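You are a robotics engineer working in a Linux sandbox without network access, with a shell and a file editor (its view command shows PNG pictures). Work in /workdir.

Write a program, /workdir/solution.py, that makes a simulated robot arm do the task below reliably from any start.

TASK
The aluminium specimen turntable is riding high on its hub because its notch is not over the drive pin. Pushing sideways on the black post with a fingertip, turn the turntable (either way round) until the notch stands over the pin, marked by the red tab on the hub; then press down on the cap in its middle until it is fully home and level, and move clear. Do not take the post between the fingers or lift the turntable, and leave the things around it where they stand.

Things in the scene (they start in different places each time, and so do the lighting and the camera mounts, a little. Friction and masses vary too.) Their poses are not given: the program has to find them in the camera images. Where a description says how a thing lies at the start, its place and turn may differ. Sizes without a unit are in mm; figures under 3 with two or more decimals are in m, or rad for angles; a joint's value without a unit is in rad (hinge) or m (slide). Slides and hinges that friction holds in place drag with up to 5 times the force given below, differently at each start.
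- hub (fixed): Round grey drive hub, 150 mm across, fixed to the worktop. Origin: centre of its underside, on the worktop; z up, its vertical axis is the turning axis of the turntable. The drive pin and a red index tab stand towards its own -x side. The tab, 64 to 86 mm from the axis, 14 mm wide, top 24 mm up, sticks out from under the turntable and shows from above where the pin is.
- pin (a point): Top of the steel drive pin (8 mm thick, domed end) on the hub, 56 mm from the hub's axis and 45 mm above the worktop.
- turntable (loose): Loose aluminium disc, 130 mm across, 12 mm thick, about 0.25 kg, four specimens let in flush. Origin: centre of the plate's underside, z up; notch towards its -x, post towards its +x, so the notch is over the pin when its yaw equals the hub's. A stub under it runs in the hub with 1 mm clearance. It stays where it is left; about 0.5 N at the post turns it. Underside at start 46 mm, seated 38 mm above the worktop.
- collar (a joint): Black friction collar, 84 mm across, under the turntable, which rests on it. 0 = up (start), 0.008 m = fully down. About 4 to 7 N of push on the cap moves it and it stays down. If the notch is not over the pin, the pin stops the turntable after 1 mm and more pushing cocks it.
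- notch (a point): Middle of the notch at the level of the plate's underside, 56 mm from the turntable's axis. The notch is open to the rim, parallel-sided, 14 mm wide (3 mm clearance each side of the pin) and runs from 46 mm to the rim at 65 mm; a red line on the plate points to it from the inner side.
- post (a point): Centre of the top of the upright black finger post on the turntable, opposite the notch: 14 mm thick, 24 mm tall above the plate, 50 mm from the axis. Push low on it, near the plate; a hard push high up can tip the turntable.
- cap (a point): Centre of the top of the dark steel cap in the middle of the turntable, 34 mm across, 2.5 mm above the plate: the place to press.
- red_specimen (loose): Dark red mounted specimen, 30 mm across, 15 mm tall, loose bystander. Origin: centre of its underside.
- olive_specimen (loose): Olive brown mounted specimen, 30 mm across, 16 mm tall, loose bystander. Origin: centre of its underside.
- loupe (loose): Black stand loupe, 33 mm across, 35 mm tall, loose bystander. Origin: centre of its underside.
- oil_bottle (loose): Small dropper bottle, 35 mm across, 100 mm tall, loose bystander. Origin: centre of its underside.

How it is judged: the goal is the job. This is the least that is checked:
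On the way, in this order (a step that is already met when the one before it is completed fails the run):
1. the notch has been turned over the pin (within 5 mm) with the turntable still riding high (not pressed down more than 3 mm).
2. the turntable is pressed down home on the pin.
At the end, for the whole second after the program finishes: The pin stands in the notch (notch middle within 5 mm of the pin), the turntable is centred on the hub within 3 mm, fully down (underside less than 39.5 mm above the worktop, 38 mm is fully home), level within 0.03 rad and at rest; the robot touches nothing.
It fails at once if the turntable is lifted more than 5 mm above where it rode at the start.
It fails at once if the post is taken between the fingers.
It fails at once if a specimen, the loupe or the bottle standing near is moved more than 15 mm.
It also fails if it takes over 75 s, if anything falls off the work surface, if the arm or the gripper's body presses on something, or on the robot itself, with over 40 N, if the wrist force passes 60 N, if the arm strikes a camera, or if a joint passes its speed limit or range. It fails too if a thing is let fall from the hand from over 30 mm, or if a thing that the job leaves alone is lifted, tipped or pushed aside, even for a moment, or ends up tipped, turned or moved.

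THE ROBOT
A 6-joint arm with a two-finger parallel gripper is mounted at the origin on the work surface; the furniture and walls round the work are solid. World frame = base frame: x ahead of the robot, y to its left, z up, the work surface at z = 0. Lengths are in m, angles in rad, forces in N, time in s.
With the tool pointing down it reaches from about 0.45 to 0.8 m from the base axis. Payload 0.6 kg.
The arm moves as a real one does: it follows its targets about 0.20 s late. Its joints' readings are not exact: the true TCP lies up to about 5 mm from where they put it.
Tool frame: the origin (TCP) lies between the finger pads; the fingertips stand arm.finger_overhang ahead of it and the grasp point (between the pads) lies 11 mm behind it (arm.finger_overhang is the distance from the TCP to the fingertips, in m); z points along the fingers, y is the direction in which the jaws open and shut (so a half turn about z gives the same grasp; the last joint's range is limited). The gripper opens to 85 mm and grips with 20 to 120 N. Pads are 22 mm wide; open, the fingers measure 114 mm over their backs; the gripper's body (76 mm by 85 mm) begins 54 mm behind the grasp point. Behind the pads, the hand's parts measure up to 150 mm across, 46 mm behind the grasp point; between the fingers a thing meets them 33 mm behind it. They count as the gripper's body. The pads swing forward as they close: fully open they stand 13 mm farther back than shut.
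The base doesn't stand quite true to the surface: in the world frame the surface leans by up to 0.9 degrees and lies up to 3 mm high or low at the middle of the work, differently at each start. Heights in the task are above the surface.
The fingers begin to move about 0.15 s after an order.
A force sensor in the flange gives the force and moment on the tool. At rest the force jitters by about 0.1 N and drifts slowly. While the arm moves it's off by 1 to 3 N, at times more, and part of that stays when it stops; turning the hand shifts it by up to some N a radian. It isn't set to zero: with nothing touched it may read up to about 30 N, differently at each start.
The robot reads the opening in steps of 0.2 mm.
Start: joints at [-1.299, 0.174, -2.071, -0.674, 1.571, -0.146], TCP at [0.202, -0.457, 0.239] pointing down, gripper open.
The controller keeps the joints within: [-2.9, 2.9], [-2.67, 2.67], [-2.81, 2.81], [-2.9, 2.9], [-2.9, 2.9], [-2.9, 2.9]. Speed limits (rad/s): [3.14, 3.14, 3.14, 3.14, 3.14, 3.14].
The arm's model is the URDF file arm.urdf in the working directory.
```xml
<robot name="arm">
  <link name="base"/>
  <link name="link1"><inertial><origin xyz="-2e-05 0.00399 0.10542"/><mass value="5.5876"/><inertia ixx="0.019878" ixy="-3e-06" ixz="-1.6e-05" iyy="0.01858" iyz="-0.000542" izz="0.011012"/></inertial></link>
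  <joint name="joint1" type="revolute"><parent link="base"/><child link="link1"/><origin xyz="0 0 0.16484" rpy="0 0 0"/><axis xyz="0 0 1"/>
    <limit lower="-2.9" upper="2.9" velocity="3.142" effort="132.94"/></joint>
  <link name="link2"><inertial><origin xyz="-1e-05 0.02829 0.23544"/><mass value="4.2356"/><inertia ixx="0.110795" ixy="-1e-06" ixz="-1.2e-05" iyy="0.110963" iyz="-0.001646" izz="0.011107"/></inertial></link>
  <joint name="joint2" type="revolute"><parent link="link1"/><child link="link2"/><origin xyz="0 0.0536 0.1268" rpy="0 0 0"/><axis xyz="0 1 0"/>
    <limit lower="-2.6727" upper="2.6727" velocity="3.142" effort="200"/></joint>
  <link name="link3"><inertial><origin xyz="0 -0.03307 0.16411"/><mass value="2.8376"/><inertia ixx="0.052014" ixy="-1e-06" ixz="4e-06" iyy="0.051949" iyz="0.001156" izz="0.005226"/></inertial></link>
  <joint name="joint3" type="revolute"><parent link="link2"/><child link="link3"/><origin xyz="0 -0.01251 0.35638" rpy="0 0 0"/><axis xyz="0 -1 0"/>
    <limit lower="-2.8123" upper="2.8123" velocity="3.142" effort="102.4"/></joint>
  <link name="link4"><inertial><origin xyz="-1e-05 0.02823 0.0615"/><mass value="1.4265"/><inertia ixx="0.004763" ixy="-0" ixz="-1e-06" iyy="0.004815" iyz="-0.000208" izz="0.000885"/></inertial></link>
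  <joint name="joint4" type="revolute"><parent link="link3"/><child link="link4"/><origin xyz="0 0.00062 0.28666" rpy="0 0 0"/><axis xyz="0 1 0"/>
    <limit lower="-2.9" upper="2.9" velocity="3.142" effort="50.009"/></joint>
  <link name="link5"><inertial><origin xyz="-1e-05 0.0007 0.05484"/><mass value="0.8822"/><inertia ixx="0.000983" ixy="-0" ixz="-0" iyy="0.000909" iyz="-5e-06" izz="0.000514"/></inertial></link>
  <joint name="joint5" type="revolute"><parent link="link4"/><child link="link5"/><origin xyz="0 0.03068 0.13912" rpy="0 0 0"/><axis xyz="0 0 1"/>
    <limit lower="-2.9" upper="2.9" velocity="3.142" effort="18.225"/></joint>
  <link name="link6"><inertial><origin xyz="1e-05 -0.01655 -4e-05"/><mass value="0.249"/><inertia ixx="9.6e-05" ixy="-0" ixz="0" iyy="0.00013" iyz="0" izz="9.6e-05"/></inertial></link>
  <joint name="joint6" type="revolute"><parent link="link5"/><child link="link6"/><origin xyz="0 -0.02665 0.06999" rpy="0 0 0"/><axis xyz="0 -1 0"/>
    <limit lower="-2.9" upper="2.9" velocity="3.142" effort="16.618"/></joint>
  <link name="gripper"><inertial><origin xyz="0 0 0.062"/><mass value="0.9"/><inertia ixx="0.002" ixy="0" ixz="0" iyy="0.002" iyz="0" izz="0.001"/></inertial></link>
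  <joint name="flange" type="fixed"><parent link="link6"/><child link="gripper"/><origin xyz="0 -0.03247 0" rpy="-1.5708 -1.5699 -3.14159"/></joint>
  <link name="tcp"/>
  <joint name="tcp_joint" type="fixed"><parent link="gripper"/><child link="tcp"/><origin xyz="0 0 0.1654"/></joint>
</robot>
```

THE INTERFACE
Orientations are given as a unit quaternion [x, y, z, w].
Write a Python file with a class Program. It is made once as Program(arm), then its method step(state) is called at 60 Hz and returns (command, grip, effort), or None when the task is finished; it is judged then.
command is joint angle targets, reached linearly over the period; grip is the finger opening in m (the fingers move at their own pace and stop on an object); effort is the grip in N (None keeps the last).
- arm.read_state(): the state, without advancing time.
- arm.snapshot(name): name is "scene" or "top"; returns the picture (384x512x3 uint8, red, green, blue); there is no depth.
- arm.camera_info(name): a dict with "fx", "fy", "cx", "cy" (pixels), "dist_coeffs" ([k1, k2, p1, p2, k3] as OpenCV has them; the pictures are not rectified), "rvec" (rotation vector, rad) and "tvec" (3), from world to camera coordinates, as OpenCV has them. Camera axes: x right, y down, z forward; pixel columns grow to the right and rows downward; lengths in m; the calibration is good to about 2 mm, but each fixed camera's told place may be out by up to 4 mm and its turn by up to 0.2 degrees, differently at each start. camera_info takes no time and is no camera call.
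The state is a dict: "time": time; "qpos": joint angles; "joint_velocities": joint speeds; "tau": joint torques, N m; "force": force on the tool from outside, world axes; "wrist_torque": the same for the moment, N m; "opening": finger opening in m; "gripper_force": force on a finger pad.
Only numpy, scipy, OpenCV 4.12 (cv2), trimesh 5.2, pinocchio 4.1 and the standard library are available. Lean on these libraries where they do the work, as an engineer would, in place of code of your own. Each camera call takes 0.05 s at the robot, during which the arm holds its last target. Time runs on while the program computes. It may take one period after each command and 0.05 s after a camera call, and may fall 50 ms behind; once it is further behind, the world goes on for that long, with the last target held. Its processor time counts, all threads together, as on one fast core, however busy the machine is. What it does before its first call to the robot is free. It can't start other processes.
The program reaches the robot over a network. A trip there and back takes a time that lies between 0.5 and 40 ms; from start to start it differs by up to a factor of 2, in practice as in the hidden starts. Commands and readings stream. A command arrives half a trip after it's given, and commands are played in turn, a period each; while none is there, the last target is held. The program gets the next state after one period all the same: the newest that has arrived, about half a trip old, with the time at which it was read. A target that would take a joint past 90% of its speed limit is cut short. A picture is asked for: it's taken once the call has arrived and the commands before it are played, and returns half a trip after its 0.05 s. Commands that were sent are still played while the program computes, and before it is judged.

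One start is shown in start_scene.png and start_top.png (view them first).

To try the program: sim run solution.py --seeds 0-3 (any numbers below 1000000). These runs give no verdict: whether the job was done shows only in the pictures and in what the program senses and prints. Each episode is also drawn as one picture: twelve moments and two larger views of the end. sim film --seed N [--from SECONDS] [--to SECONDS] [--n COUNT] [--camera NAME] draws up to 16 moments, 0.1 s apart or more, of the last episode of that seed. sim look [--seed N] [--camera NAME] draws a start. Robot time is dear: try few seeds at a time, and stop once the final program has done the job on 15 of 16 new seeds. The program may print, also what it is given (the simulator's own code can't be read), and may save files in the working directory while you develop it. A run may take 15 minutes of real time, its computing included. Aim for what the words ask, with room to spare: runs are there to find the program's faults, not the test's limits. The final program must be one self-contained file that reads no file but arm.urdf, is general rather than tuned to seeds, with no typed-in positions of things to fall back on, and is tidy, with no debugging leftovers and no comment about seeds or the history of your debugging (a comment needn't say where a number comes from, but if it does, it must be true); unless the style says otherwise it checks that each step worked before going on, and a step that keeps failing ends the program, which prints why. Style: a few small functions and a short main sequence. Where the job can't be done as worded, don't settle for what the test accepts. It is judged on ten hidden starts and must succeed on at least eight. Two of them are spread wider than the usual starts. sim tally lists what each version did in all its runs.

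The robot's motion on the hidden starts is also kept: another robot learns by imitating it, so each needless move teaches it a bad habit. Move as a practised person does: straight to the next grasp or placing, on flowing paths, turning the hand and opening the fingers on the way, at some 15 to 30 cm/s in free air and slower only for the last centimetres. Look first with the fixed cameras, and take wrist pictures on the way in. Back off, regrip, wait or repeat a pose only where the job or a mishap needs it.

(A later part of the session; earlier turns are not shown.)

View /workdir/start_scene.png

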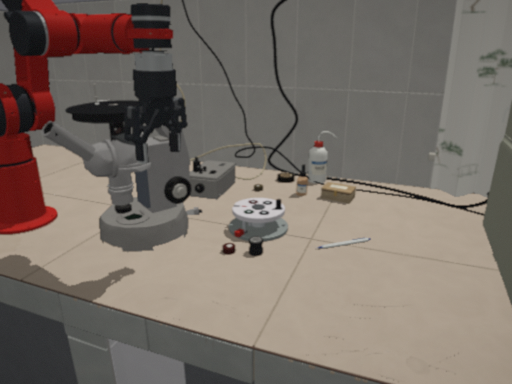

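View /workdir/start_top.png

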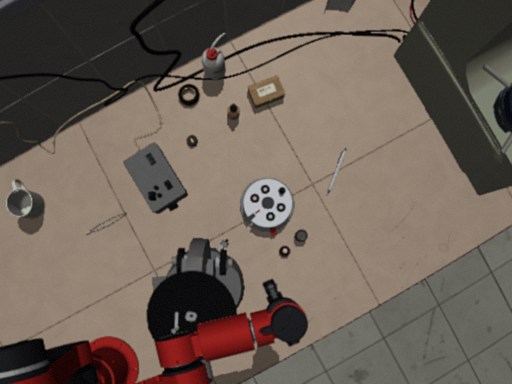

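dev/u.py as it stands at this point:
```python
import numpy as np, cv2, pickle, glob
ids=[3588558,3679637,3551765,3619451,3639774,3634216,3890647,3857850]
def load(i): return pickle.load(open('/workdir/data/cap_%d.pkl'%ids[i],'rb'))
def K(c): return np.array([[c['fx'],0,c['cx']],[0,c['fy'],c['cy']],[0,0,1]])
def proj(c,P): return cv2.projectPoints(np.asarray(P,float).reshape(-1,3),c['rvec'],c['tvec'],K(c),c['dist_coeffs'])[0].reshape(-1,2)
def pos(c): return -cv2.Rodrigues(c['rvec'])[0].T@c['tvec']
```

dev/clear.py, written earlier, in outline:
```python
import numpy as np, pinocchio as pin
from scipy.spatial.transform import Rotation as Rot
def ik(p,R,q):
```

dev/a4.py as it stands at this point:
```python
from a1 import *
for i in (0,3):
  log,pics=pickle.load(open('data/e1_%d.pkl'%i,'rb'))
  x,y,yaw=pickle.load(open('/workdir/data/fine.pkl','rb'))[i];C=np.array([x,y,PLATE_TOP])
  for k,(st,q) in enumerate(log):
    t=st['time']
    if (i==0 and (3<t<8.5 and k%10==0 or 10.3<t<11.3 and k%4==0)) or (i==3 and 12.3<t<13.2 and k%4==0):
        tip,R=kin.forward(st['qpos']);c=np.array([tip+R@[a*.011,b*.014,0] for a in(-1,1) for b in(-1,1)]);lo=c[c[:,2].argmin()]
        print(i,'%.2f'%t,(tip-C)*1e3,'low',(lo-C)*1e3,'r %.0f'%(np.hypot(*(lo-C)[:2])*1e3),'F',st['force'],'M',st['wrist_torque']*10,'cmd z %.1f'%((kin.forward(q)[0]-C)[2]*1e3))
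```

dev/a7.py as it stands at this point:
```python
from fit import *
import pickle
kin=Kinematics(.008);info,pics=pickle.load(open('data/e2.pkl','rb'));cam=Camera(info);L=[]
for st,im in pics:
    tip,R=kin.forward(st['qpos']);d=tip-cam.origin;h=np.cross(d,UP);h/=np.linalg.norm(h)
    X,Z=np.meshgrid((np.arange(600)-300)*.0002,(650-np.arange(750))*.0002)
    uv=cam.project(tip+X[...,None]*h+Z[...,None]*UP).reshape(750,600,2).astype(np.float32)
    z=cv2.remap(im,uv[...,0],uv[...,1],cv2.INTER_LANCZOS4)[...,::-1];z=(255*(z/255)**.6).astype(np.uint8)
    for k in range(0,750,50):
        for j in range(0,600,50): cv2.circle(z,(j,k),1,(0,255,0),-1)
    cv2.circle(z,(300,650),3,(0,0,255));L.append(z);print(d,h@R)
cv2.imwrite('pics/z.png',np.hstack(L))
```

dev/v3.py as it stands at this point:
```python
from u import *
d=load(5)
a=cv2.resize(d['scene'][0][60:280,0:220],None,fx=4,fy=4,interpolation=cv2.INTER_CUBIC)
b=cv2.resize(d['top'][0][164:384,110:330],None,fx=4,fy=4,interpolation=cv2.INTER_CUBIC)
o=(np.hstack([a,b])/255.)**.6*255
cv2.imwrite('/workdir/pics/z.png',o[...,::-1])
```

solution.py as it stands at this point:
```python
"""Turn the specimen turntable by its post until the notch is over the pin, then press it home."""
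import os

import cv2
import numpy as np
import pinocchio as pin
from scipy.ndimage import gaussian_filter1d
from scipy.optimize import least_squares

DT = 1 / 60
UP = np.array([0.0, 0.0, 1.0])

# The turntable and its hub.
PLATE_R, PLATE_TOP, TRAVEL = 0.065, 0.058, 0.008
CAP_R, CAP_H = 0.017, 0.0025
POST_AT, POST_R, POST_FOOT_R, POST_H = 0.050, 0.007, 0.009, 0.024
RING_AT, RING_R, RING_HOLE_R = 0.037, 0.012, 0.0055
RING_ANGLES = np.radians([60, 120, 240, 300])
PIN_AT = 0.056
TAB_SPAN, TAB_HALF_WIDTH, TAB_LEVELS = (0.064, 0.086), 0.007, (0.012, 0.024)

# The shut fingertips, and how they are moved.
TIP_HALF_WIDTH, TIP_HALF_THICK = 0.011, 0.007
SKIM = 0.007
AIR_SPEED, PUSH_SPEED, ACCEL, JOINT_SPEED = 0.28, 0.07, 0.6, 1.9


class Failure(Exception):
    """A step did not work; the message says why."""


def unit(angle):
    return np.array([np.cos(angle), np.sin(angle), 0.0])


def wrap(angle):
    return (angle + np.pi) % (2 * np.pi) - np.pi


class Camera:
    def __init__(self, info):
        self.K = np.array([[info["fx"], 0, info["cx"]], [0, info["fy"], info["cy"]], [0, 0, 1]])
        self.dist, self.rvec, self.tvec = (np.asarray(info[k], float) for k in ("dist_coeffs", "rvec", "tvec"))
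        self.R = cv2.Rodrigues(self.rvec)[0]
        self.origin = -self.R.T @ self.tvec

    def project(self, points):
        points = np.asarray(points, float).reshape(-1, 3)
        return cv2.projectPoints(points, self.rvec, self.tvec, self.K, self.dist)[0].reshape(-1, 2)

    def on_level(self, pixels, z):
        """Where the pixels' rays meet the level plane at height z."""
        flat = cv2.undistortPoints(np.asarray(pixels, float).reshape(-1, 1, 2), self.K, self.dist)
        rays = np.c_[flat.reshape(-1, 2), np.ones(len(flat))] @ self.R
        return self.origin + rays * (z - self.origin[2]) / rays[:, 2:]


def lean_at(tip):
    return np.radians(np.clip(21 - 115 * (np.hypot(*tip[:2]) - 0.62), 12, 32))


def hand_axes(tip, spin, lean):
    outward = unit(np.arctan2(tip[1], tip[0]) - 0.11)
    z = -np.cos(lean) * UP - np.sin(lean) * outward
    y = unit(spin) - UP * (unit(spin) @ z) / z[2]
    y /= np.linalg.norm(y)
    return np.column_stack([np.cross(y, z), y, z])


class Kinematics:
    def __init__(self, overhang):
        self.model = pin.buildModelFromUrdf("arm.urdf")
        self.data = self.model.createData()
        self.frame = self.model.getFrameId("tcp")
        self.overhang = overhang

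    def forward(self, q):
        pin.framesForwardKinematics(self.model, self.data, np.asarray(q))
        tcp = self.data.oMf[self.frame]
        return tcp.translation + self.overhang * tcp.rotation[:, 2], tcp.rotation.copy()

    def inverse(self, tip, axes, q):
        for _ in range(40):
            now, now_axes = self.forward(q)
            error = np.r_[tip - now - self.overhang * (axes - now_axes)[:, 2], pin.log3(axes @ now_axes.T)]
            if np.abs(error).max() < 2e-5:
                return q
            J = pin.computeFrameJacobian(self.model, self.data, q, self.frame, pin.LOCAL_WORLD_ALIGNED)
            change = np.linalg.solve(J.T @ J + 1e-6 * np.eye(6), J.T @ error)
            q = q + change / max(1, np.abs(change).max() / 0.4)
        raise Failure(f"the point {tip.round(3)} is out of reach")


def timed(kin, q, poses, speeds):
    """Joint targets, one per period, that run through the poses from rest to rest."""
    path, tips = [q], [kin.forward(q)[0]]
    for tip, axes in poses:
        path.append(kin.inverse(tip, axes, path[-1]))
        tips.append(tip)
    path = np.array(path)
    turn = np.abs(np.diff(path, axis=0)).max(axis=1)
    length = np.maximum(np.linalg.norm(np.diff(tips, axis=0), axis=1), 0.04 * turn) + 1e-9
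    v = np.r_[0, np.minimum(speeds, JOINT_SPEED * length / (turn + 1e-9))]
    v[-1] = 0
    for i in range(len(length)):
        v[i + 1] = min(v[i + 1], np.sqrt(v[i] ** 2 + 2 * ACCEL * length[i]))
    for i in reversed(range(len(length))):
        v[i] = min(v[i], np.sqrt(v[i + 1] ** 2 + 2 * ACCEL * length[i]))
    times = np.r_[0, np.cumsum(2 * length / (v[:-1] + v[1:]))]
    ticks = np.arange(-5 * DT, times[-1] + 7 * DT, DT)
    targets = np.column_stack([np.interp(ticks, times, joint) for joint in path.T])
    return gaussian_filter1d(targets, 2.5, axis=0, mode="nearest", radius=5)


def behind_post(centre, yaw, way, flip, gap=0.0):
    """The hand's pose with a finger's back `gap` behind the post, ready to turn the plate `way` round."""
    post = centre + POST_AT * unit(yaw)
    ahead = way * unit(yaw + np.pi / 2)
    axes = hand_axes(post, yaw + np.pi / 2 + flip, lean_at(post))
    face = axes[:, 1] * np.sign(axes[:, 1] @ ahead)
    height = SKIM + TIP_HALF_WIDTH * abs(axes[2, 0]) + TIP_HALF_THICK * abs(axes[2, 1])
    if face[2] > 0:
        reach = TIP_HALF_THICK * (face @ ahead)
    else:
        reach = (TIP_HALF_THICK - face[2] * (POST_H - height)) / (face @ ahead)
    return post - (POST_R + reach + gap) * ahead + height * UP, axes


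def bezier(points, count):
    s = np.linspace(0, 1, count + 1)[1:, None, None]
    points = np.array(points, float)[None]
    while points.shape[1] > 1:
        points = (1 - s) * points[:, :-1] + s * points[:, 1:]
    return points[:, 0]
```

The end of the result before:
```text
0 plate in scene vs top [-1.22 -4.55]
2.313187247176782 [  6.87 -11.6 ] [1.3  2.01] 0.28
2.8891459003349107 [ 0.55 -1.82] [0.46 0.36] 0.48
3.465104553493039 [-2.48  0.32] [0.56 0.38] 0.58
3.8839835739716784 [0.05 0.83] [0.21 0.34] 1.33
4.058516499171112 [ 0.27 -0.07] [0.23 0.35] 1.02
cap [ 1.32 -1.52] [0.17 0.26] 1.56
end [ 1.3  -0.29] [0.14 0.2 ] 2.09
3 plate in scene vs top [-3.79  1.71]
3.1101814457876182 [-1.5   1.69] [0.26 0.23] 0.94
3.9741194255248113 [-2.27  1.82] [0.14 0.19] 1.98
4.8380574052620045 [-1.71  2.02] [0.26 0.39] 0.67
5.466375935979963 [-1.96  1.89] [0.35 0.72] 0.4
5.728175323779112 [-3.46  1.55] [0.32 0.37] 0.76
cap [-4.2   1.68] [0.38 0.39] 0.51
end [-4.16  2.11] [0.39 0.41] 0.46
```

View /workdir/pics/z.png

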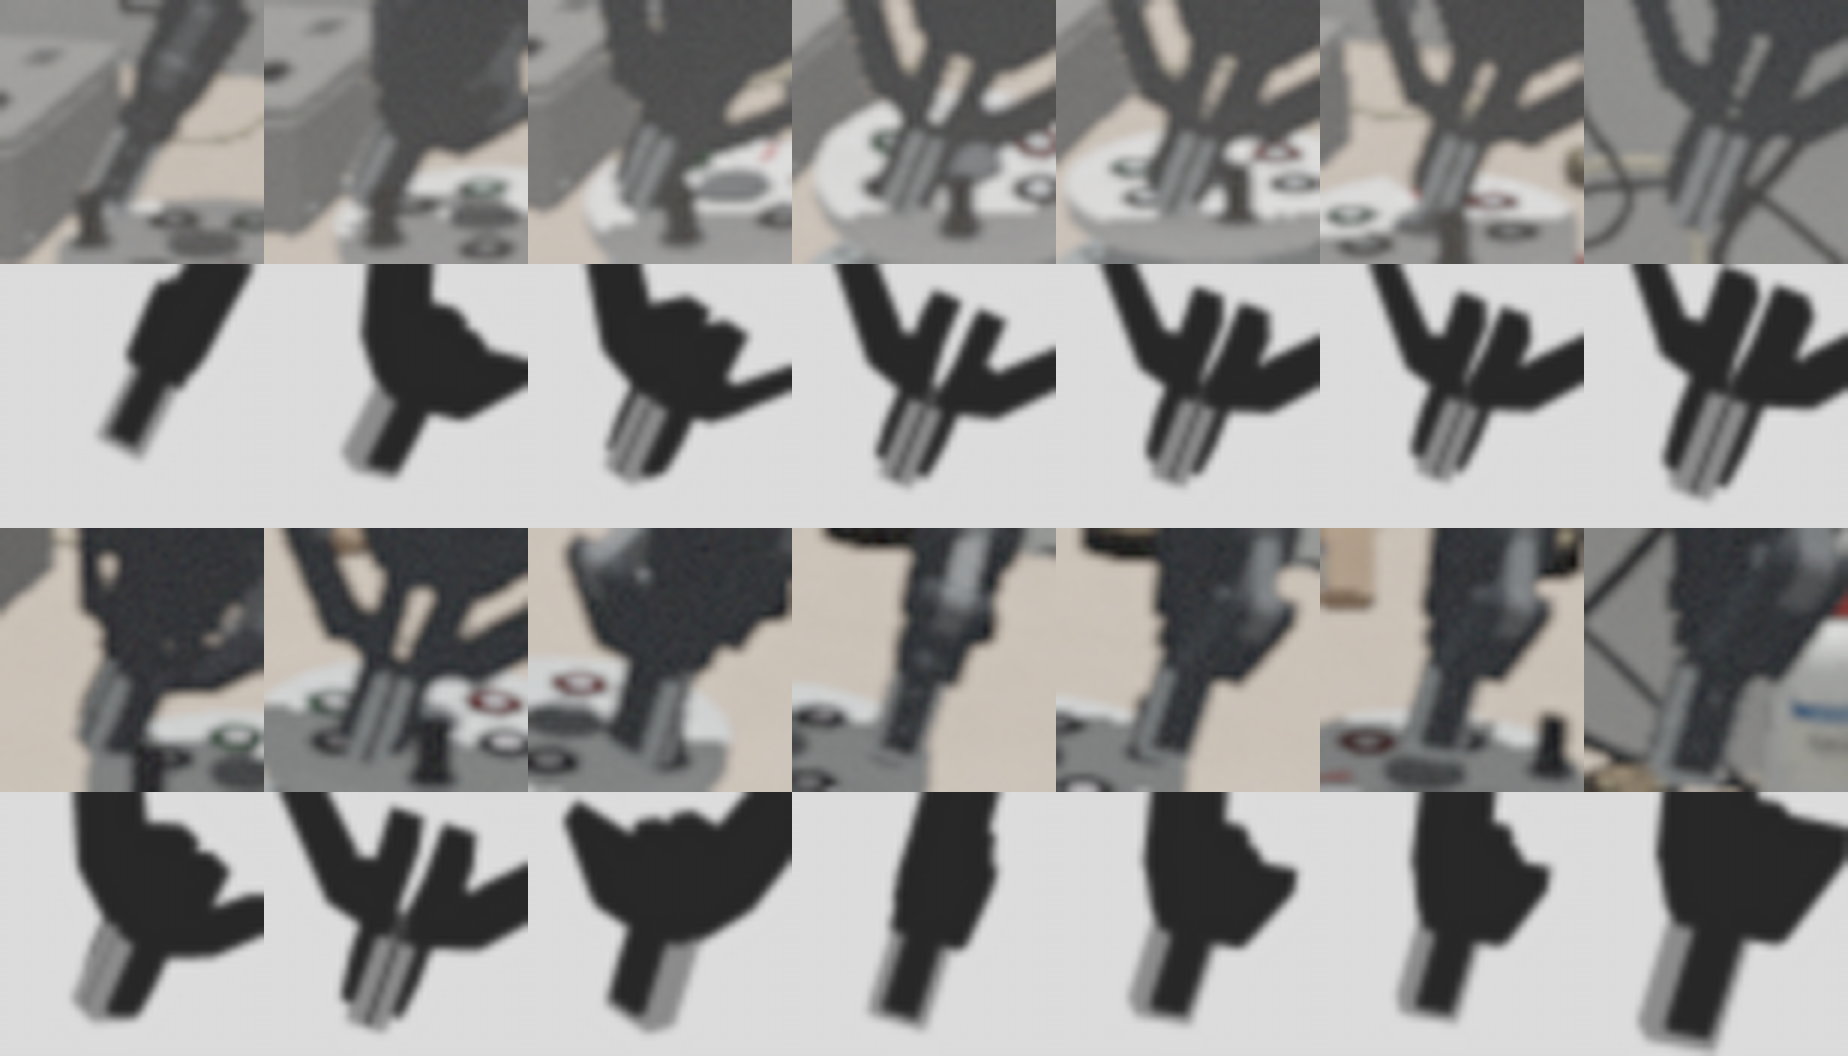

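```bash
cd /workdir; mkdir -p dev/old; cp solution.py dev/old/draft.py; cat > solution.py <<'E'
"""Turn the specimen turntable by its post until the notch is over the pin, then press it home.

The top camera finds the turntable and the red tab. The shut fingers are set down behind the post,
the scene camera shows how far they really are from where the joints put them, and the back of one
finger pushes the post round. Both cameras read the plate's markings to finish the turn, and the
cap is pressed down by feel.
"""
from collections import deque

import cv2
import numpy as np
import pinocchio as pin
from scipy.ndimage import gaussian_filter1d

DT = 1 / 60
UP = np.array([0.0, 0.0, 1.0])

# The turntable and its hub.
PLATE_R, PLATE_TOP, TRAVEL = 0.065, 0.058, 0.008
CAP_R, CAP_H = 0.017, 0.0025
POST_AT, POST_R, POST_FOOT_R, POST_H = 0.050, 0.007, 0.009, 0.024
RING_AT, RING_R, RING_HOLE_R, RING_ANGLES = 0.037, 0.012, 0.0055, np.radians([60, 120, 240, 300])
LINE_SPAN, LINE_HALF_WIDTH = (0.028, 0.043), 0.0013
NOTCH_AT = 0.056
TAB_SPAN, TAB_HALF_WIDTH, TAB_LEVELS = (0.064, 0.086), 0.007, (0.013, 0.024)

# The shut fingers: two pads, each backed by a rib that starts a little above the tips.
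PADS_HALF = np.array([0.011, 0.0073])
RIB_BACK, RIB_START = 0.012, 0.0055
GRIP = 80.0
# Half of the shut hand, in mm: (half width, outline as (out from the middle, up from the tips)).
PAD = (11, [(0.7, 0), (7.3, 0), (7.3, 37.5), (0.7, 37.5)])
SEAM = (10, [(-1, 0), (1, 0), (1, 38), (-1, 38)])
RIB = (6.6, [(7, 5.5), (11.5, 5.5), (13, 20), (13, 42), (7, 42)])
LINKAGE = [
    (12.5, [(2, 38), (8, 38), (28.5, 44.5), (33, 52), (4, 56)]),
    (14, [(29, 46), (58, 82), (54, 89), (23, 55)]),
    (16, [(4, 50), (15, 50), (16, 75), (4, 75)]),
    (18, [(0, 75), (16, 75), (41, 102), (38, 108), (0, 108)]),
    (11, [(0, 100), (38, 100), (36, 126), (0, 126)]),
]
PALM_R, PALM_SPAN = 0.037, (0.124, 0.150)

# Motion.
AIR_SPEED, PUSH_SPEED, ACCEL, JOINT_SPEED, SPIN_LIMIT = 0.28, 0.08, 0.7, 2.0, 2.82
SKIM = 0.005                        # the pads' lowest corner above the plate while pushing
ENTRY_GAP, ENTRY_LIFT = 0.012, 0.006
STOP_SHORT, ALIGNED = np.radians(8), np.radians(2)
HOVER = 0.007
PRESS_SPEED, PRESS_FORCE, SEAT_FORCE = 0.016, 39.0, 5.0


class Failure(Exception):
    """A step did not work; the message says why."""


def unit(angle):
    return np.array([np.cos(angle), np.sin(angle), 0.0])


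def bearing(vector):
    return np.arctan2(vector[1], vector[0])


def wrap(angle):
    return (angle + np.pi) % (2 * np.pi) - np.pi


CIRCLE = np.array([unit(a) for a in np.linspace(0, 2 * np.pi, 24, endpoint=False)])


# ---------------------------------------------------------------------------------------- seeing
# A thing is a list of convex shapes, (corner points, grey value), painted in order.

def bar(origin, angle, span, half_width):
    across = half_width * unit(angle + np.pi / 2)
    return np.array([origin + r * unit(angle) + side for r in span for side in (across, -across)])


def cylinder(base, radius, height):
    return np.r_[base + radius * CIRCLE, base + radius * CIRCLE + height * UP]


def plate_shapes(centre, yaw):
    shapes = [(bar(centre, yaw + np.pi, LINE_SPAN, LINE_HALF_WIDTH), 60)]
    for angle in RING_ANGLES:
        ring = centre + RING_AT * unit(yaw + angle)
        shapes += [(ring + RING_R * CIRCLE, 20), (ring + RING_HOLE_R * CIRCLE, 210)]
    post = centre + POST_AT * unit(yaw)
    return shapes + [(cylinder(centre, CAP_R, CAP_H), 80), (post + POST_FOOT_R * CIRCLE, 20),
                     (cylinder(post, POST_R, POST_H), 20)]


def tab_shapes(centre, angle):
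    """The red tab, bright, with the plate hiding its inner end."""
    under, top = (bar(np.r_[centre[:2], z], angle, TAB_SPAN, TAB_HALF_WIDTH) for z in TAB_LEVELS)
    return [(np.r_[under, top], 150), (top, 255), (centre + PLATE_R * CIRCLE, 0)]


def hand_shapes(tip, axes, eye):
    near = np.sign((eye - tip) @ axes[:, 1])
    parts = [(RIB, -near, 40), (PAD, -near, 140), (SEAM, near, 40), (PAD, near, 140), (RIB, near, 40)]
    parts += [(part, side, 40) for part in LINKAGE for side in (-1, 1)]
    shapes = [(np.array([(x, side * y, -z) for x in (-half, half) for y, z in outline]) / 1000, grey)
              for (half, outline), side, grey in parts]
    shapes.append((cylinder(-PALM_SPAN[1] * UP, PALM_R, PALM_SPAN[1] - PALM_SPAN[0]), 40))
    return [(tip + points @ axes.T, grey) for points, grey in shapes]


def blur(image, sigma):
    return cv2.GaussianBlur(image, (0, 0), sigma)


def edges(image):
    return image - blur(image, 1.3)


class Camera:
    def __init__(self, info):
        self.K = np.array([[info["fx"], 0, info["cx"]], [0, info["fy"], info["cy"]], [0, 0, 1]])
        self.dist, self.rvec, self.tvec = (np.asarray(info[k], float) for k in ("dist_coeffs", "rvec", "tvec"))
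        self.R = cv2.Rodrigues(self.rvec)[0]
        self.eye = -self.R.T @ self.tvec

    def project(self, points):
        points = np.asarray(points, float).reshape(-1, 3)
        return cv2.projectPoints(points, self.rvec, self.tvec, self.K, self.dist)[0].reshape(-1, 2)

    def pixel_steps(self, point):
        """The moves in space that shift `point` by one column and by one row of the picture."""
        return self.R[:2] * (self.R[2] @ (point - self.eye)) / self.K[0, 0]

    def plan_view(self, image, corner, size, pitch):
        """The level plane through `corner`, with columns along x and rows along y."""
        height, cx, cy = (self.eye - corner)[[2, 0, 1]] / pitch
        K = np.array([[height, 0, cx], [0, -height, cy], [0, 0, 1]])
        straight_down = np.diag([1.0, -1, -1]) @ self.R.T
        maps = cv2.initUndistortRectifyMap(self.K, self.dist, straight_down, K, size, cv2.CV_32FC1)
        return cv2.remap(image, *maps, cv2.INTER_LINEAR)


class Patch:
    """A square of a picture, compared with drawn shapes wherever their edges look alike, so that
    shadows and hidden parts drop out."""
    OVERSAMPLE, LENS_BLUR, WINDOW = 6, 0.65, 1.8

    def __init__(self, camera, image, point, outline, half=36):
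        self.camera, self.point, self.size = camera, point, 2 * half + 1
        middle = camera.project(point)[0].round()
        self.corner = middle - half
        self.rgb = cv2.getRectSubPix(image, (self.size, self.size), tuple(middle)).astype(np.float32)
        self.edges = edges(self.rgb[..., 1])
        self.contrast = np.sqrt(blur(self.edges ** 2, self.WINDOW) + 1)
        self.mask = self.draw([(outline, 255)], ground=0)

    def draw(self, shapes, ground=230):
        canvas = np.full((self.size * self.OVERSAMPLE,) * 2, ground, np.uint8)
        pixels = self.camera.project(np.vstack([points for points, _ in shapes]))
        pixels = (16 * ((pixels - self.corner + 0.5) * self.OVERSAMPLE - 0.5)).round().astype(np.int32)
        for points, grey in shapes:
            cv2.fillConvexPoly(canvas, cv2.convexHull(pixels[:len(points)]), grey, cv2.LINE_8, shift=4)
            pixels = pixels[len(points):]
        small = cv2.resize(canvas, (self.size, self.size), interpolation=cv2.INTER_AREA)
        return blur(small.astype(np.float32) / 255, self.LENS_BLUR)

    def compare(self, shapes):
        """Per pixel: the drawn edges, what the picture differs from them by, and how alike they are."""
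        drawn = edges(self.draw(shapes))
        power = blur(drawn ** 2, self.WINDOW) + 1e-4
        overlap = blur(drawn * self.edges, self.WINDOW)
        alike = np.clip(overlap / np.sqrt(power) / self.contrast, 0, 1)
        return drawn, self.edges * power / np.maximum(overlap, 0.01) - drawn, alike ** 6 * self.mask

    def score(self, shapes):
        drawn, _, alike = self.compare(shapes)
        return (alike * drawn ** 2).sum()

    def best_shift(self, shapes, reach):
        """The move across the view, up to `reach` whole pixels, that best lays the shapes on the picture."""
        drawn = (edges(self.draw(shapes)) * self.mask)[reach:-reach, reach:-reach]
        scores = cv2.matchTemplate(self.edges / (self.contrast + 3), drawn, cv2.TM_CCORR)
        return (np.array(cv2.minMaxLoc(scores)[3]) - reach) @ self.camera.pixel_steps(self.point)


def fit(patches, shapes_of, start, step, expected, spread):
    """Gauss-Newton fit of `shapes_of(patch, values)` to the patches, given that the values lie about
    `spread` from `expected`. Returns the values and their standard deviations."""
    values, step = np.array(start, float), np.asarray(step)
    slopes = [np.array([edges(p.draw(shapes_of(p, values + d)) - p.draw(shapes_of(p, values - d))).ravel() / 2
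                        for d in np.diag(step)]) for p in patches]
    for _ in range(5):
        normal = np.diag((step / spread) ** 2)
        pull = normal @ ((expected - values) / step)
        for patch, slope in zip(patches, slopes):
            _, misfit, alike = patch.compare(shapes_of(patch, values))
            weighted = slope * alike.ravel() / 0.08 ** 2
            normal, pull = normal + weighted @ slope.T, pull + weighted @ misfit.ravel()
        values += step * np.clip(np.linalg.solve(normal, pull), -2, 2)
    return values, step * np.sqrt(np.diag(np.linalg.inv(normal)))


def plate_patch(camera, image, centre):
    return Patch(camera, image, centre, centre + (PLATE_R - 0.003) * CIRCLE)


def fit_plate(patches, yaw, slack):
    """The plate's (x, y, z) shift from the patches' own points and its yaw, with standard deviations."""
    guess = np.array([0, 0, 0, yaw])
    return fit(patches, lambda p, v: plate_shapes(p.point + v[:3], v[3]), guess,
               [0.001, 0.001, 0.001, 0.025], guess, np.r_[slack, 0.2])


def search_plate(camera, image):
    """Rough centre and yaw of the plate, anywhere in reach in front of the robot."""
    pitch, half, corner = 0.0035, 16, np.array([0.0, -0.85, PLATE_TOP])
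    plan = camera.plan_view(blur(image[..., 1].astype(np.float32), 0.6), corner, (250, 330), pitch)
    x, y = pitch * (np.indices((2 * half + 1,) * 2)[::-1] - half)

    def disc(at, radius):
        return np.clip((radius - np.hypot(x - at[0], y - at[1])) / (1.5 * pitch) + 0.5, 0, 1)

    def sketch(yaw):
        rings = [RING_AT * unit(yaw + angle) for angle in RING_ANGLES]
        dark = 0.75 * disc((0, 0), CAP_R) + disc(POST_AT * unit(yaw), POST_FOOT_R)
        dark += sum(disc(ring, RING_R) - disc(ring, RING_HOLE_R) for ring in rings)
        inside = np.hypot(x, y) < PLATE_R - pitch
        return np.float32(inside * (dark[inside].mean() - dark))

    yaws = np.radians(np.arange(0, 360, 10))
    scores = np.array([cv2.matchTemplate(plan, sketch(yaw), cv2.TM_CCOEFF_NORMED) for yaw in yaws])
    best, row, column = np.unravel_index(scores.argmax(), scores.shape)
    if scores.max() < 0.6:
        raise Failure("the turntable is not to be seen from above")
    return corner + pitch * np.array([column + half, row + half, 0]), yaws[best]


def find_tab(camera, image, centre):
    """The direction from the hub's axis to the red tab, and so to the pin."""
    patch = Patch(camera, image, centre, centre + 0.1 * CIRCLE, half=44)
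    red = np.maximum(patch.rgb[..., 0] - 1.25 * patch.rgb[..., 1], 0)
    angles = np.radians(np.arange(0, 360, 2))
    ring = [np.r_[centre[:2], TAB_LEVELS[1]] + (TAB_SPAN[1] - 0.008) * unit(a) for a in angles]
    columns, rows = (camera.project(ring) - patch.corner).round().astype(int).T
    rough = angles[blur(red, 1)[rows, columns].argmax()]
    if red[rows, columns].max() < 15:
        raise Failure("the red tab is not to be seen from above")
    angles = rough + np.radians(np.arange(-4, 4.1, 0.5))
    drawings = [patch.draw(tab_shapes(centre, angle), ground=0) for angle in angles]
    scores = np.array([(drawn * red).sum() / np.linalg.norm(drawn) for drawn in drawings])
    near = np.abs(angles - angles[scores.argmax()]) < np.radians(1.7)
    a, b, _ = np.polyfit(angles[near] - rough, scores[near], 2)
    return rough - b / (2 * a)


class Turntable:
    """What the cameras tell of the turntable. Each camera keeps its own idea of where the hub is, so
    that its calibration error cancels; `centre` is the plate's top in the arm's own coordinates."""

    def __init__(self, arm):
        self.arm = arm
        self.cameras = {name: Camera(arm.camera_info(name)) for name in ("top", "scene")}
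        images = {name: arm.snapshot(name) for name in self.cameras}
        top, scene = self.cameras.values()
        centre, self.yaw = search_plate(top, images["top"])
        for _ in range(2):
            pose, _ = fit_plate([plate_patch(top, images["top"], centre)], self.yaw, (0.01, 0.01, 1e-5))
            centre, self.yaw = centre + pose[:3], pose[3]
        side = centre + plate_patch(scene, images["scene"], centre).best_shift(plate_shapes(centre, self.yaw), 7)
        side += fit_plate([plate_patch(scene, images["scene"], side)], self.yaw, (0.002, 0.002, 0.002))[0][:3]
        self.seen_at, self.centre = {"top": centre, "scene": side}, centre
        self.pin_angle = find_tab(top, images["top"], centre)
        self.to_turn = wrap(self.pin_angle - self.yaw - np.pi)

    def sight_hand(self, robot):
        """Correct `centre` by how far the fingers are seen to be from where the joints put them."""
        scene, before = self.cameras["scene"], self.arm.read_state()["qpos"]
        image = self.arm.snapshot("scene")
        tip, axes = robot.forward((before + self.arm.read_state()["qpos"]) / 2)
        tip = tip + self.seen_at["scene"] - self.seen_at["top"]
        outline = tip + cylinder(-0.135 * UP, 0.065, 0.147) @ axes.T
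        patch = Patch(scene, image, tip - 0.06 * axes[:, 2], outline, half=48)
        start = patch.best_shift(hand_shapes(tip, axes, scene.eye), 5)
        error, _ = fit([patch], lambda p, v: hand_shapes(tip + v, axes, scene.eye), start,
                       np.full(3, 0.001), np.zeros(3), np.full(3, 0.003))
        self.centre = self.seen_at["top"] - error

    def look(self, yaw, sunk=0.0):
        """Read the plate's pose again, expecting about `yaw`; returns how far it has gone down."""
        patches = [plate_patch(camera, self.arm.snapshot(name), self.seen_at[name] - sunk * UP)
                   for name, camera in self.cameras.items()]
        yaws = yaw + np.radians(np.arange(-21, 22, 3))
        yaw = max(yaws, key=lambda y: sum(p.score(plate_shapes(p.point, y)) for p in patches))
        pose, doubt = fit_plate(patches, yaw, (0.0008, 0.0008, 0.003 if sunk else 0.0004))
        if doubt[3] > np.radians(1):
            raise Failure("the plate's markings cannot be read")
        self.yaw = pose[3]
        self.to_turn = wrap(self.pin_angle - bearing(pose[:3] - NOTCH_AT * unit(self.yaw)))
        return sunk - pose[2]


# ---------------------------------------------------------------------------------------- moving
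# A pose is (middle of the fingertips, the hand's axes as columns).

def lean_at(point):
    """The hand leans away from the base, the more the nearer it works. This keeps the wrist joint
    high and far out, clear of tall things that stand between the base and the work."""
    return np.radians(np.clip(20.5 - 115 * (np.hypot(*point[:2]) - 0.62), 12, 32))


def hand_axes(point, spin, lean):
    """The hand leaning in the plane of the arm, its jaw axis pointing along `spin` seen from above."""
    z = -np.cos(lean) * UP - np.sin(lean) * unit(bearing(point) - 0.11)
    y = unit(spin) - UP * (unit(spin) @ z) / z[2]
    y /= np.linalg.norm(y)
    return np.column_stack([np.cross(y, z), y, z])


def behind_post(centre, yaw, way, flip, gap=0.0, lift=0.0):
    """The pose that has a finger's rib `gap` behind the post, to turn the plate `way` (+1 or -1) round."""
    out, ahead = unit(yaw), way * unit(yaw + np.pi / 2)
    post = centre + POST_AT * out
    axes = hand_axes(post, yaw + np.pi / 2 + flip, lean_at(post))
    along, face = -axes[:, 2], axes[:, 1] * np.sign(axes[:, 1] @ ahead)
    rib = RIB_BACK * face + RIB_START * along
    # Pushing away from the base, the rib overhangs the post; it climbs a little as it goes, because
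    # sliding down would wedge the post and tip the plate.
    climbing = 0.0155 + 0.002 * out @ unit(bearing(centre))
    height = max(climbing, SKIM + PADS_HALF @ np.abs(axes[2, :2]) + rib[2])
    slant = along / along[2]
    back = POST_R + gap + max(0, slant @ ahead) * (POST_H - height)
    inward = (slant @ out) * (POST_H - 0.003 - height)
    return post - back * ahead - inward * out + (height + lift) * UP - rib, axes


def bezier(points, count):
    s = np.linspace(0, 1, count + 1)[1:, None, None]
    points = np.array(points, float)[None]
    while points.shape[1] > 1:
        points = (1 - s) * points[:, :-1] + s * points[:, 1:]
    return points[:, 0]


def ease(s):
    s = np.clip(s, 0, 1)
    return s * s * (3 - 2 * s)


class Robot:
    """The arm's kinematics, last target and newest readings. Its moves yield a target per period."""

    def __init__(self, arm):
        self.model = pin.buildModelFromUrdf("arm.urdf")
        self.data, self.tcp = self.model.createData(), self.model.getFrameId("tcp")
        self.overhang = arm.finger_overhang
        self.state = arm.read_state()
        self.target = np.array(self.state["qpos"])
        self.forces = deque([self.state["force"]], maxlen=10)

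    def sense(self, state):
        self.state = state
        self.forces.append(state["force"])

    def force(self, samples):
        return np.mean(list(self.forces)[-samples:], axis=0)

    def tip(self):
        return self.forward(self.state["qpos"])[0]

    def forward(self, q):
        pin.framesForwardKinematics(self.model, self.data, np.asarray(q))
        tcp = self.data.oMf[self.tcp]
        return tcp.translation + self.overhang * tcp.rotation[:, 2], tcp.rotation.copy()

    def inverse(self, tip, axes, q):
        for _ in range(40):
            now, now_axes = self.forward(q)
            error = np.r_[tip - now - self.overhang * (axes - now_axes)[:, 2], pin.log3(axes @ now_axes.T)]
            if np.abs(error).max() < 2e-5:
                return q
            J = pin.computeFrameJacobian(self.model, self.data, q, self.tcp, pin.LOCAL_WORLD_ALIGNED)
            change = np.linalg.solve(J.T @ J + 1e-6 * np.eye(6), J.T @ error)
            q = q + change / max(1, np.abs(change).max() / 0.4)
        raise Failure(f"the point {tip.round(3)} is out of reach")

    def glide(self, poses, speed):
        """Run through the poses from rest to rest, within `speed` (one value, or one per pose)."""
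        path = [self.target]
        for pose in poses:
            path.append(self.inverse(*pose, path[-1]))
        path = np.array(path)
        path[:, 5] = np.clip(path[:, 5], -SPIN_LIMIT, SPIN_LIMIT)
        tips = [self.forward(self.target)[0]] + [tip for tip, _ in poses]
        turn = np.abs(np.diff(path, axis=0)).max(axis=1) + 1e-9
        length = np.maximum(np.linalg.norm(np.diff(tips, axis=0), axis=1), 0.04 * turn)
        v = np.r_[0, np.minimum(speed, JOINT_SPEED * length / turn)[:-1], 0]
        for i in range(len(length)):
            v[i + 1] = min(v[i + 1], np.sqrt(v[i] ** 2 + 2 * ACCEL * length[i]))
        for i in reversed(range(len(length))):
            v[i] = min(v[i], np.sqrt(v[i + 1] ** 2 + 2 * ACCEL * length[i]))
        times = np.r_[0, np.cumsum(2 * length / (v[:-1] + v[1:]))]
        ticks = np.arange(-3 * DT, times[-1] + 5 * DT, DT)
        targets = np.column_stack([np.interp(ticks, times, joint) for joint in path.T])
        yield from gaussian_filter1d(targets, 2, axis=0, mode="nearest", radius=4)

    def settle(self, within):
        for _ in range(40):
            if np.linalg.norm(self.tip() - self.forward(self.target)[0]) < within:
                return
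            yield self.target
        raise Failure("the hand is held back from its target")


# ----------------------------------------------------------------------------------------- steps

def choose_flip(robot, plate):
    """Which finger pushes, as half turns of the hand: the nearest that leaves the last joint room."""
    tip, axes = robot.forward(robot.target)
    swing = wrap(plate.yaw + np.pi / 2 - bearing(axes[:, 1]))

    def cost(flip):
        first = robot.target[5] - swing - flip + bearing(plate.centre) - bearing(tip)
        beyond = np.maximum(np.abs([first, first - plate.to_turn]) - SPIN_LIMIT + 0.15, 0)
        return abs(first - robot.target[5]) + beyond @ (50, 150)

    flip = min(np.pi * np.arange(-2, 3), key=cost)
    return flip, swing + flip


def reach_post(robot, plate, way, flip, swing):
    """Sweep over the things on the bench and come down behind the post."""
    start, axes = robot.forward(robot.target)
    end, _ = behind_post(plate.centre, plate.yaw, way, flip, ENTRY_GAP, ENTRY_LIFT)
    post = plate.centre + POST_AT * unit(plate.yaw)
    arch = np.clip(0.35 * np.linalg.norm(end - start), 0.05, 0.10)
    polar = [(np.hypot(*p[:2]), bearing(p), p[2]) for p in (start, end + arch * UP, end + 0.05 * UP, end)]
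    tips = np.array([r * unit(angle) + z * UP for r, angle, z in bezier(polar, 50)])
    spin, lean = bearing(axes[:, 1]), np.arccos(min(1, -axes[2, 2]))
    poses = [(tip, hand_axes(tip + k * (post - end), spin + k * swing, lean + k * (lean_at(post) - lean)))
             for tip, k in zip(tips, ease(np.arange(1, 51) / 38))]
    yield from robot.glide(poses, np.clip(5 * np.linalg.norm(tips - end, axis=1), 0.06, AIR_SPEED))
    yield from robot.settle(0.002)
    if robot.state["opening"] > 0.003:
        raise Failure("the fingers did not shut")


def turn_plate(robot, plate):
    """Push the post round to just short of the goal, look, and push the rest."""
    way = np.sign(plate.to_turn)
    flip, swing = choose_flip(robot, plate)
    yield from reach_post(robot, plate, way, flip, swing)
    stood = plate.centre
    plate.sight_hand(robot)

    def arc(start, end):
        count = 3 + int(abs(end - start) / 0.05)
        return [behind_post(plate.centre, yaw, way, flip) for yaw in np.linspace(start, end, count)[1:]]

    turn = abs(plate.to_turn) - STOP_SHORT
    finger = plate.yaw + way * turn
    close_in = [behind_post(stood + ease(s / 0.7) * (plate.centre - stood), plate.yaw + way * s * min(turn, 0),
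                            way, flip, ENTRY_GAP * (1 - s), ENTRY_LIFT * (1 - ease(s / 0.7)))
                for s in np.linspace(0.1, 1, 10)]
    sweep = arc(plate.yaw, finger) if turn > 0 else []
    yield from robot.glide(close_in + sweep, [PUSH_SPEED / 2] * len(close_in) + [PUSH_SPEED] * len(sweep))
    for _ in range(8):
        yield from robot.settle(0.0006)
        before = plate.yaw
        plate.look(finger if way * (finger - before) > 0 else before)
        if way * plate.to_turn < np.radians(0.5):
            return way
        yield from robot.glide(arc(finger, finger + plate.to_turn), PUSH_SPEED / 2)
        finger += plate.to_turn
        if way * (plate.yaw - before) > ALIGNED:
            yield from robot.settle(0.0006)
            plate.yaw += plate.to_turn
            return way
    raise Failure("the turntable does not follow the finger")


def go_over_cap(robot, plate, way):
    """Ease off the post and bring the pads' lowest edge over the middle of the cap."""
    start, axes = robot.forward(robot.target)
    lowest = -axes[:, :2] @ (PADS_HALF * np.clip(axes[2, :2] / 0.1, -1, 1))
    end = plate.centre + (CAP_H + HOVER) * UP - lowest
    off = start - 0.010 * way * unit(plate.yaw + np.pi / 2)
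    spin, lean = bearing(axes[:, 1]), np.arccos(-axes[2, 2])
    tips = bezier([start, off + 0.004 * UP, end + 0.008 * UP, end], 20)
    poses = [(tip, hand_axes(tip, spin, lean + k * (lean_at(end) - lean)))
             for tip, k in zip(tips, ease(np.arange(1, 21) / 20))]
    yield from robot.glide(poses, 0.15)


def press_cap(robot):
    """Press down, ever more slowly as the force grows, until the collar has slid and met its stop."""
    tip, axes = robot.forward(robot.target)
    free, floor = robot.force(10), tip[2] - HOVER - TRAVEL - 0.02
    touched_at = sliding = None
    for _ in range(int(8 / DT)):
        force, height = robot.force(3) - free, robot.tip()[2]
        if touched_at is None and force[2] > 3:
            touched_at = height
        sunk = 0 if touched_at is None else touched_at - height
        if sunk < 0.6 * TRAVEL:
            sliding = force[2]
        seated = sunk > 0.9 * TRAVEL and force[2] > sliding + SEAT_FORCE
        if seated or force[2] > PRESS_FORCE - 1 or tip[2] < floor:
            break
        tip[2] -= DT * min(PRESS_SPEED, 0.0007 * (PRESS_FORCE - force[2]))
        if force[2] > 5:
            tip[:2] += DT * 0.0006 * force[:2]
        yield robot.inverse(tip, axes, robot.target)
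    print(f"pressed the cap {1000 * sunk:.1f} mm down with {force[2]:.0f} N")


def move_clear(robot):
    start, axes = robot.forward(robot.target)
    yield from robot.glide([(tip, axes) for tip in bezier([start, start + 0.09 * UP], 15)], AIR_SPEED)


def seat_turntable(arm, robot):
    plate = Turntable(arm)
    for _ in range(4):
        way = yield from turn_plate(robot, plate)
        yield from go_over_cap(robot, plate, way)
        plate.look(plate.yaw)
        print(f"the notch is {1000 * NOTCH_AT * plate.to_turn:+.1f} mm from the pin")
        if abs(plate.to_turn) < ALIGNED:
            break
    else:
        raise Failure("the notch could not be brought over the pin")
    yield from robot.settle(0.001)
    yield from press_cap(robot)
    yield from move_clear(robot)
    sunk = plate.look(plate.yaw, sunk=TRAVEL)
    print(f"the turntable is {1000 * sunk:.1f} mm down, the notch {1000 * NOTCH_AT * plate.to_turn:+.1f} mm from the pin")


class Program:
    def __init__(self, arm):
        self.robot = Robot(arm)
        self.moves = self.run(arm)

    def run(self, arm):
        try:
            yield from seat_turntable(arm, self.robot)
        except Failure as failure:
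            print(f"giving up: {failure}")
            yield from move_clear(self.robot)

    def step(self, state):
        self.robot.sense(state)
        target = next(self.moves, None)
        if target is None:
            return None
        self.robot.target = target
        return target, 0.0, GRIP
E
cat > dev/b1.py <<'E'
import sys;sys.path[:0]=['/workdir']
from solution import *
import solution as S, pickle,time
from u import load
np.set_printoptions(suppress=True,linewidth=200,precision=2)
class Arm:
    finger_overhang=.008
    def __init__(s,d): s.d=d;s.im={n:d[n][0] for n in('top','scene')};s.st=d['st']
    def camera_info(s,n):return s.d[n+'_info']
    def snapshot(s,n):return s.im[n]
    def read_state(s):return s.st
if __name__=='__main__':
  L=[]
  for i in range(8):
    a=Arm(load(i));t=time.process_time();p=Turntable(a);t=time.process_time()-t
    tabs=[np.degrees(find_tab(p.cameras['top'],im,p.centre)) for im in a.d['top']]
    sc=p.cameras['scene']
    try: ts=np.degrees(find_tab(sc,a.im['scene'],p.seen_at['scene']))
    except Failure: ts=None
    print(i,p.centre*1e3,(p.seen_at['scene']-p.centre)*1e3,np.degrees([p.yaw,p.to_turn]),np.array(tabs),ts,round(t,2))
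    if i in(0,3):
        r=Robot(a)
        for tag,st,q,top,im in pickle.load(open('data/e1_%d.pkl'%i,'rb'))[1]:
            a.st=st;a.im={'top':top,'scene':im};t=time.process_time();p.sight_hand(r);print('    ',(p.seen_at['top']-p.centre)*1e3,round(time.process_time()-t,3))
  info,pics=pickle.load(open('data/e2.pkl','rb'));cam=Camera(info)
  for st,im in pics:
    tip,R=r.forward(st['qpos']);P=Patch(cam,im,tip+.07*UP,tip+CIRCLE,half=85);tip=tip-.0014*UP-.0007*cam.R[0]
    d=P.draw(hand_shapes(tip,R,cam.eye));g=(P.rgb[...,1]/200)**.7
    L.append(cv2.resize(np.dstack([g,g,d]),None,fx=3,fy=3,interpolation=cv2.INTER_CUBIC))
  cv2.imwrite('pics/z.png',(np.hstack(L).clip(0,1)*255).astype(np.uint8))
E
python3 dev/b1.py
```

View /workdir/pics/z.png

```text
0 [ 487.5  -358.64   58.  ] [1.82 4.5  3.31] [132.62  44.73] [357.35 357.36 357.36] 350.2593328318663 0.14
     [ 5.69 -0.57 -1.21] 0.008
     [ 3.61 -2.34 -1.91] 0.007
     [ 1.53 -2.81 -3.18] 0.007
     [ 3.42  0.19 -4.56] 0.008
     [ 1.14 -2.38 -3.08] 0.007
     [ 3.25 -0.2  -4.15] 0.007
     [ 3.48 -0.46 -4.64] 0.007
1 [ 512.52 -401.75   58.  ] [ 6.53 -3.06 -1.33] [ 22.62 137.57] [340.19 340.15 340.18] 332.29266670205635 0.07
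2 [ 503.19 -350.28   58.  ] [-3.97  3.84 -0.55] [ 350.73 -118.84] [51.89 51.87 51.89] None 0.06
3 [ 454.2  -480.37   58.  ] [-3.9   0.4  -1.51] [ 178.17 -149.72] [208.45 208.45 208.45] 210.08007879400003 0.06
     [ 2.05 -1.1   0.51] 0.008
     [ 1.43 -0.61  0.74] 0.007
     [ 1.7  -0.04  0.67] 0.007
     [3.26 0.34 1.72] 0.007
     [5.37 2.76 1.01] 0.007
     [5.06 3.12 1.14] 0.007
     [4.29 1.9  1.34] 0.007
4 [ 579.17 -288.39   58.  ] [-0.6  -0.82  3.66] [  -4.29 -153.97] [21.74 21.75 21.74] None 0.06
5 [ 511.88 -399.14   58.  ] [ 1.67  0.82 -0.83] [  24.97 -116.29] [88.68 88.68 88.68] None 0.06
6 [ 471.01 -390.35   58.  ] [-0.99  2.25  5.63] [167.96 160.96] [148.92 148.94 148.91] 142.96448325750106 0.06
7 [ 518.35 -379.85   58.  ] [ 0.01  3.03 -0.97] [216.21  17.92] [54.12 54.12 54.13] None 0.06
```

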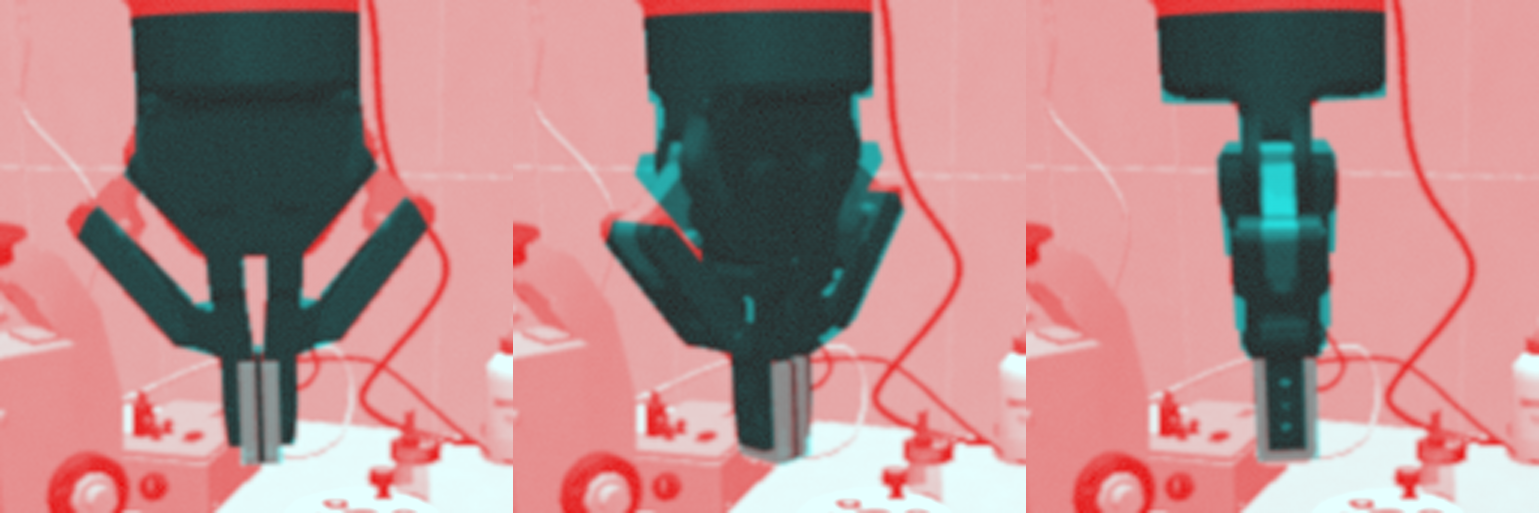

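```bash
cd /workdir; cat > dev/b2.py <<'E'
from b1 import *
r=Robot(Arm(load(0)));info,pics=pickle.load(open('data/e2.pkl','rb'));cam=Camera(info);V=[]
for st,im in pics:
    tip,R=r.forward(st['qpos']);P=Patch(cam,im,tip+.08*UP,tip+CIRCLE,half=85);tip=tip-.0014*UP-.0007*cam.R[0]
    m=cv2.dilate(P.draw([(p,255) for p,_ in hand_shapes(tip,R,cam.eye)],0),np.ones((9,9)))>.5
    g=P.rgb[...,1];V.append((P,tip,R,m,np.clip((g-45)/(108-45),0,1)))
def cost(): return sum((((np.clip((P.draw(hand_shapes(tip,R,cam.eye))*255-40)/190,0,1)-g)**2)*m)[:125].sum() for P,tip,R,m,g in V)
L=[[h,[list(p) for p in o]] for h,o in S.LINKAGE]
L[3]=[18,[[0,73],[16,73],[28,90],[28,105],[0,105]]]
L[4]=[11,[[0,73],[16,73],[42,102],[37,112],[36,126],[0,126]]]
S.LINKAGE=L;S.PALM_SPAN=[.124,.150]
slots=[(p,0,1) for p in L]+[(pt,k,1) for p in L for pt in p[1] for k in(0,1) if pt[k]]+[(S.PALM_SPAN,k,.001) for k in(0,1)]
best=cost();print(best)
for it in range(5):
    for o,k,d in slots:
        for s in(d,-d):
            o[k]+=s;c=cost()
            if c<best-.3: best=c;break
            o[k]-=s
    print(best)
print(L,S.PALM_SPAN)
E
python3 dev/b2.py
```

```text
2166.1072
1711.7605
1351.6648
1074.4844
961.10175
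954.11035
[[10.5, [[2, 39], [7, 39], [30.5, 44.5], [35, 51], [3, 54]]], [13, [[31, 46], [61, 85], [55, 93], [23, 55]]], [16, [[4, 50], [15, 53], [16, 75], [4, 75]]], [18, [[0, 74], [18, 73], [31, 89], [32, 105], [0, 107]]], [10, [[0, 73], [17, 73], [42, 100], [37, 112], [35, 126], [0, 126]]]] [0.125, 0.155]
```

```bash
cd /workdir; python3 - <<'E'
import re
s=open('solution.py').read()
a=s.index('LINKAGE = [');b=s.index('# Motion.')
s=s[:a]+'''LINKAGE = [
    (10.5, [(2, 39), (7, 39), (30, 44.5), (35, 51), (3, 54)]),
    (13, [(31, 46), (61, 85), (55, 93), (23, 55)]),
    (16, [(4, 50), (15, 53), (16, 75), (4, 75)]),
    (18, [(0, 74), (18, 73), (31, 89), (32, 105), (0, 107)]),
    (10, [(0, 73), (17, 73), (42, 100), (37, 112), (35, 126), (0, 126)]),
]
PALM_R, PALM_SPAN = 0.037, (0.125, 0.151)

'''+s[b:]
s=s.replace("cylinder(-0.135 * UP, 0.065, 0.147)","cylinder(-0.16 * UP, 0.065, 0.172)").replace("tip - 0.06 * axes[:, 2], outline, half=48","tip - 0.075 * axes[:, 2], outline, half=56")
open('solution.py','w').write(s)
E
python3 dev/b1.py | grep '^  '
cat > dev/b3.py <<'E'
# kinematic dry run over many layouts: clearance, joint range and speed, time
from b1 import *
from clear import clear
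import types,io,contextlib
rng=np.random.default_rng(0);a=Arm(load(2));rows=[]
for n in range(250):
    u,v=rng.uniform(.57,.68),rng.uniform(-.23,.08);C=u*unit(-.524)+v*unit(1.047)+PLATE_TOP*UP
    r=Robot(a);P=types.SimpleNamespace(centre=C,yaw=rng.uniform(-3.2,3.2),to_turn=rng.choice([-1,1])*rng.uniform(.25,3.14));goal=P.yaw+P.to_turn
    def look(y,sunk=0): P.yaw=y;P.to_turn=goal-y
    P.look=look;P.sight_hand=lambda r:None
    def g():
        w=yield from turn_plate(r,P);yield from go_over_cap(r,P,w)
        t,ax=r.forward(r.target);yield from r.glide([(t-k*.005*UP,ax) for k in(1,2,3)],.02);yield from move_clear(r)
    Q=[]
    try:
        for q in g(): r.target=q;r.sense({'qpos':q,'force':np.zeros(3),'opening':0});Q.append(q)
    except Failure as e: print(C,e);continue
    Q=np.array(Q);T=[r.forward(q) for q in Q];tips=np.array([t for t,_ in T])
    hand=9;bottle=9
    for t,ax in T[::4]:
        H=np.vstack([p for p,_ in hand_shapes(t,ax,UP)])
        hand=min(hand,np.hypot(np.maximum(np.hypot(H[:,0]-.191,H[:,1]+.265)-.097,0),np.maximum(H[:,2]-.322,0)).min())
        o=np.hypot(*(H-C)[:,:2].T)>.095
        if o.any():bottle=min(bottle,H[o,2].min())
    rows.append((np.hypot(*C[:2]),np.degrees(bearing(C)),min(clear(q) for q in Q[::3])*1e3,hand*1e3,bottle*1e3,np.abs(Q[:,5]).max(),np.abs(np.diff(Q,axis=0)).max()*60,np.linalg.norm(np.diff(tips,axis=0),axis=1).max()*60,len(Q)/60))
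R=np.array(rows);print(R.min(0),R.max(0),R.mean(0),sep='\n');print(R[R[:,2].argsort()[:6]])
E
python3 dev/b3.py
```

```text
     [ 3.97 -1.73 -1.6 ] 0.012
     [ 0.96 -6.64  0.69] 0.011
     [ 2.58 -1.51 -3.35] 0.01
     [-0.26 -4.8  -1.45] 0.01
     [-1.21 -6.2  -0.65] 0.01
     [ 1.01 -3.49 -2.19] 0.01
     [ 0.56 -4.92 -2.5 ] 0.011
     [ 2.22 -0.9   1.04] 0.01
     [ 1.44 -1.03  1.53] 0.009
     [2.74 0.91 0.87] 0.01
     [3.93 1.75 0.32] 0.009
     [2.81 1.12 0.97] 0.01
     [3.48 1.86 0.8 ] 0.009
     [-1.95 -1.58  1.04] 0.01
[  0.57 -51.1   16.31  50.52  96.59   0.24   1.09   0.26   5.88]
[  0.7  -22.51  75.87  67.08 183.15   2.82   2.12   0.28   8.83]
[  0.64 -36.44  36.85  65.7  127.21   1.66   1.79   0.28   7.31]
[[  0.6  -46.66  16.31  64.2  129.13   1.6    2.08   0.27   6.6 ]
 [  0.6  -47.41  16.84  63.91 132.21   1.68   1.97   0.28   6.73]
 [  0.59 -44.39  17.    67.07 102.66   1.38   2.07   0.28   6.9 ]
 [  0.62 -49.11  17.24  63.76 142.82   2.43   2.11   0.28   8.05]
 [  0.6  -43.72  17.47  66.03 120.54   1.21   1.88   0.28   7.12]
 [  0.58 -38.02  17.62  62.72 117.82   1.6    2.03   0.28   7.65]]
```

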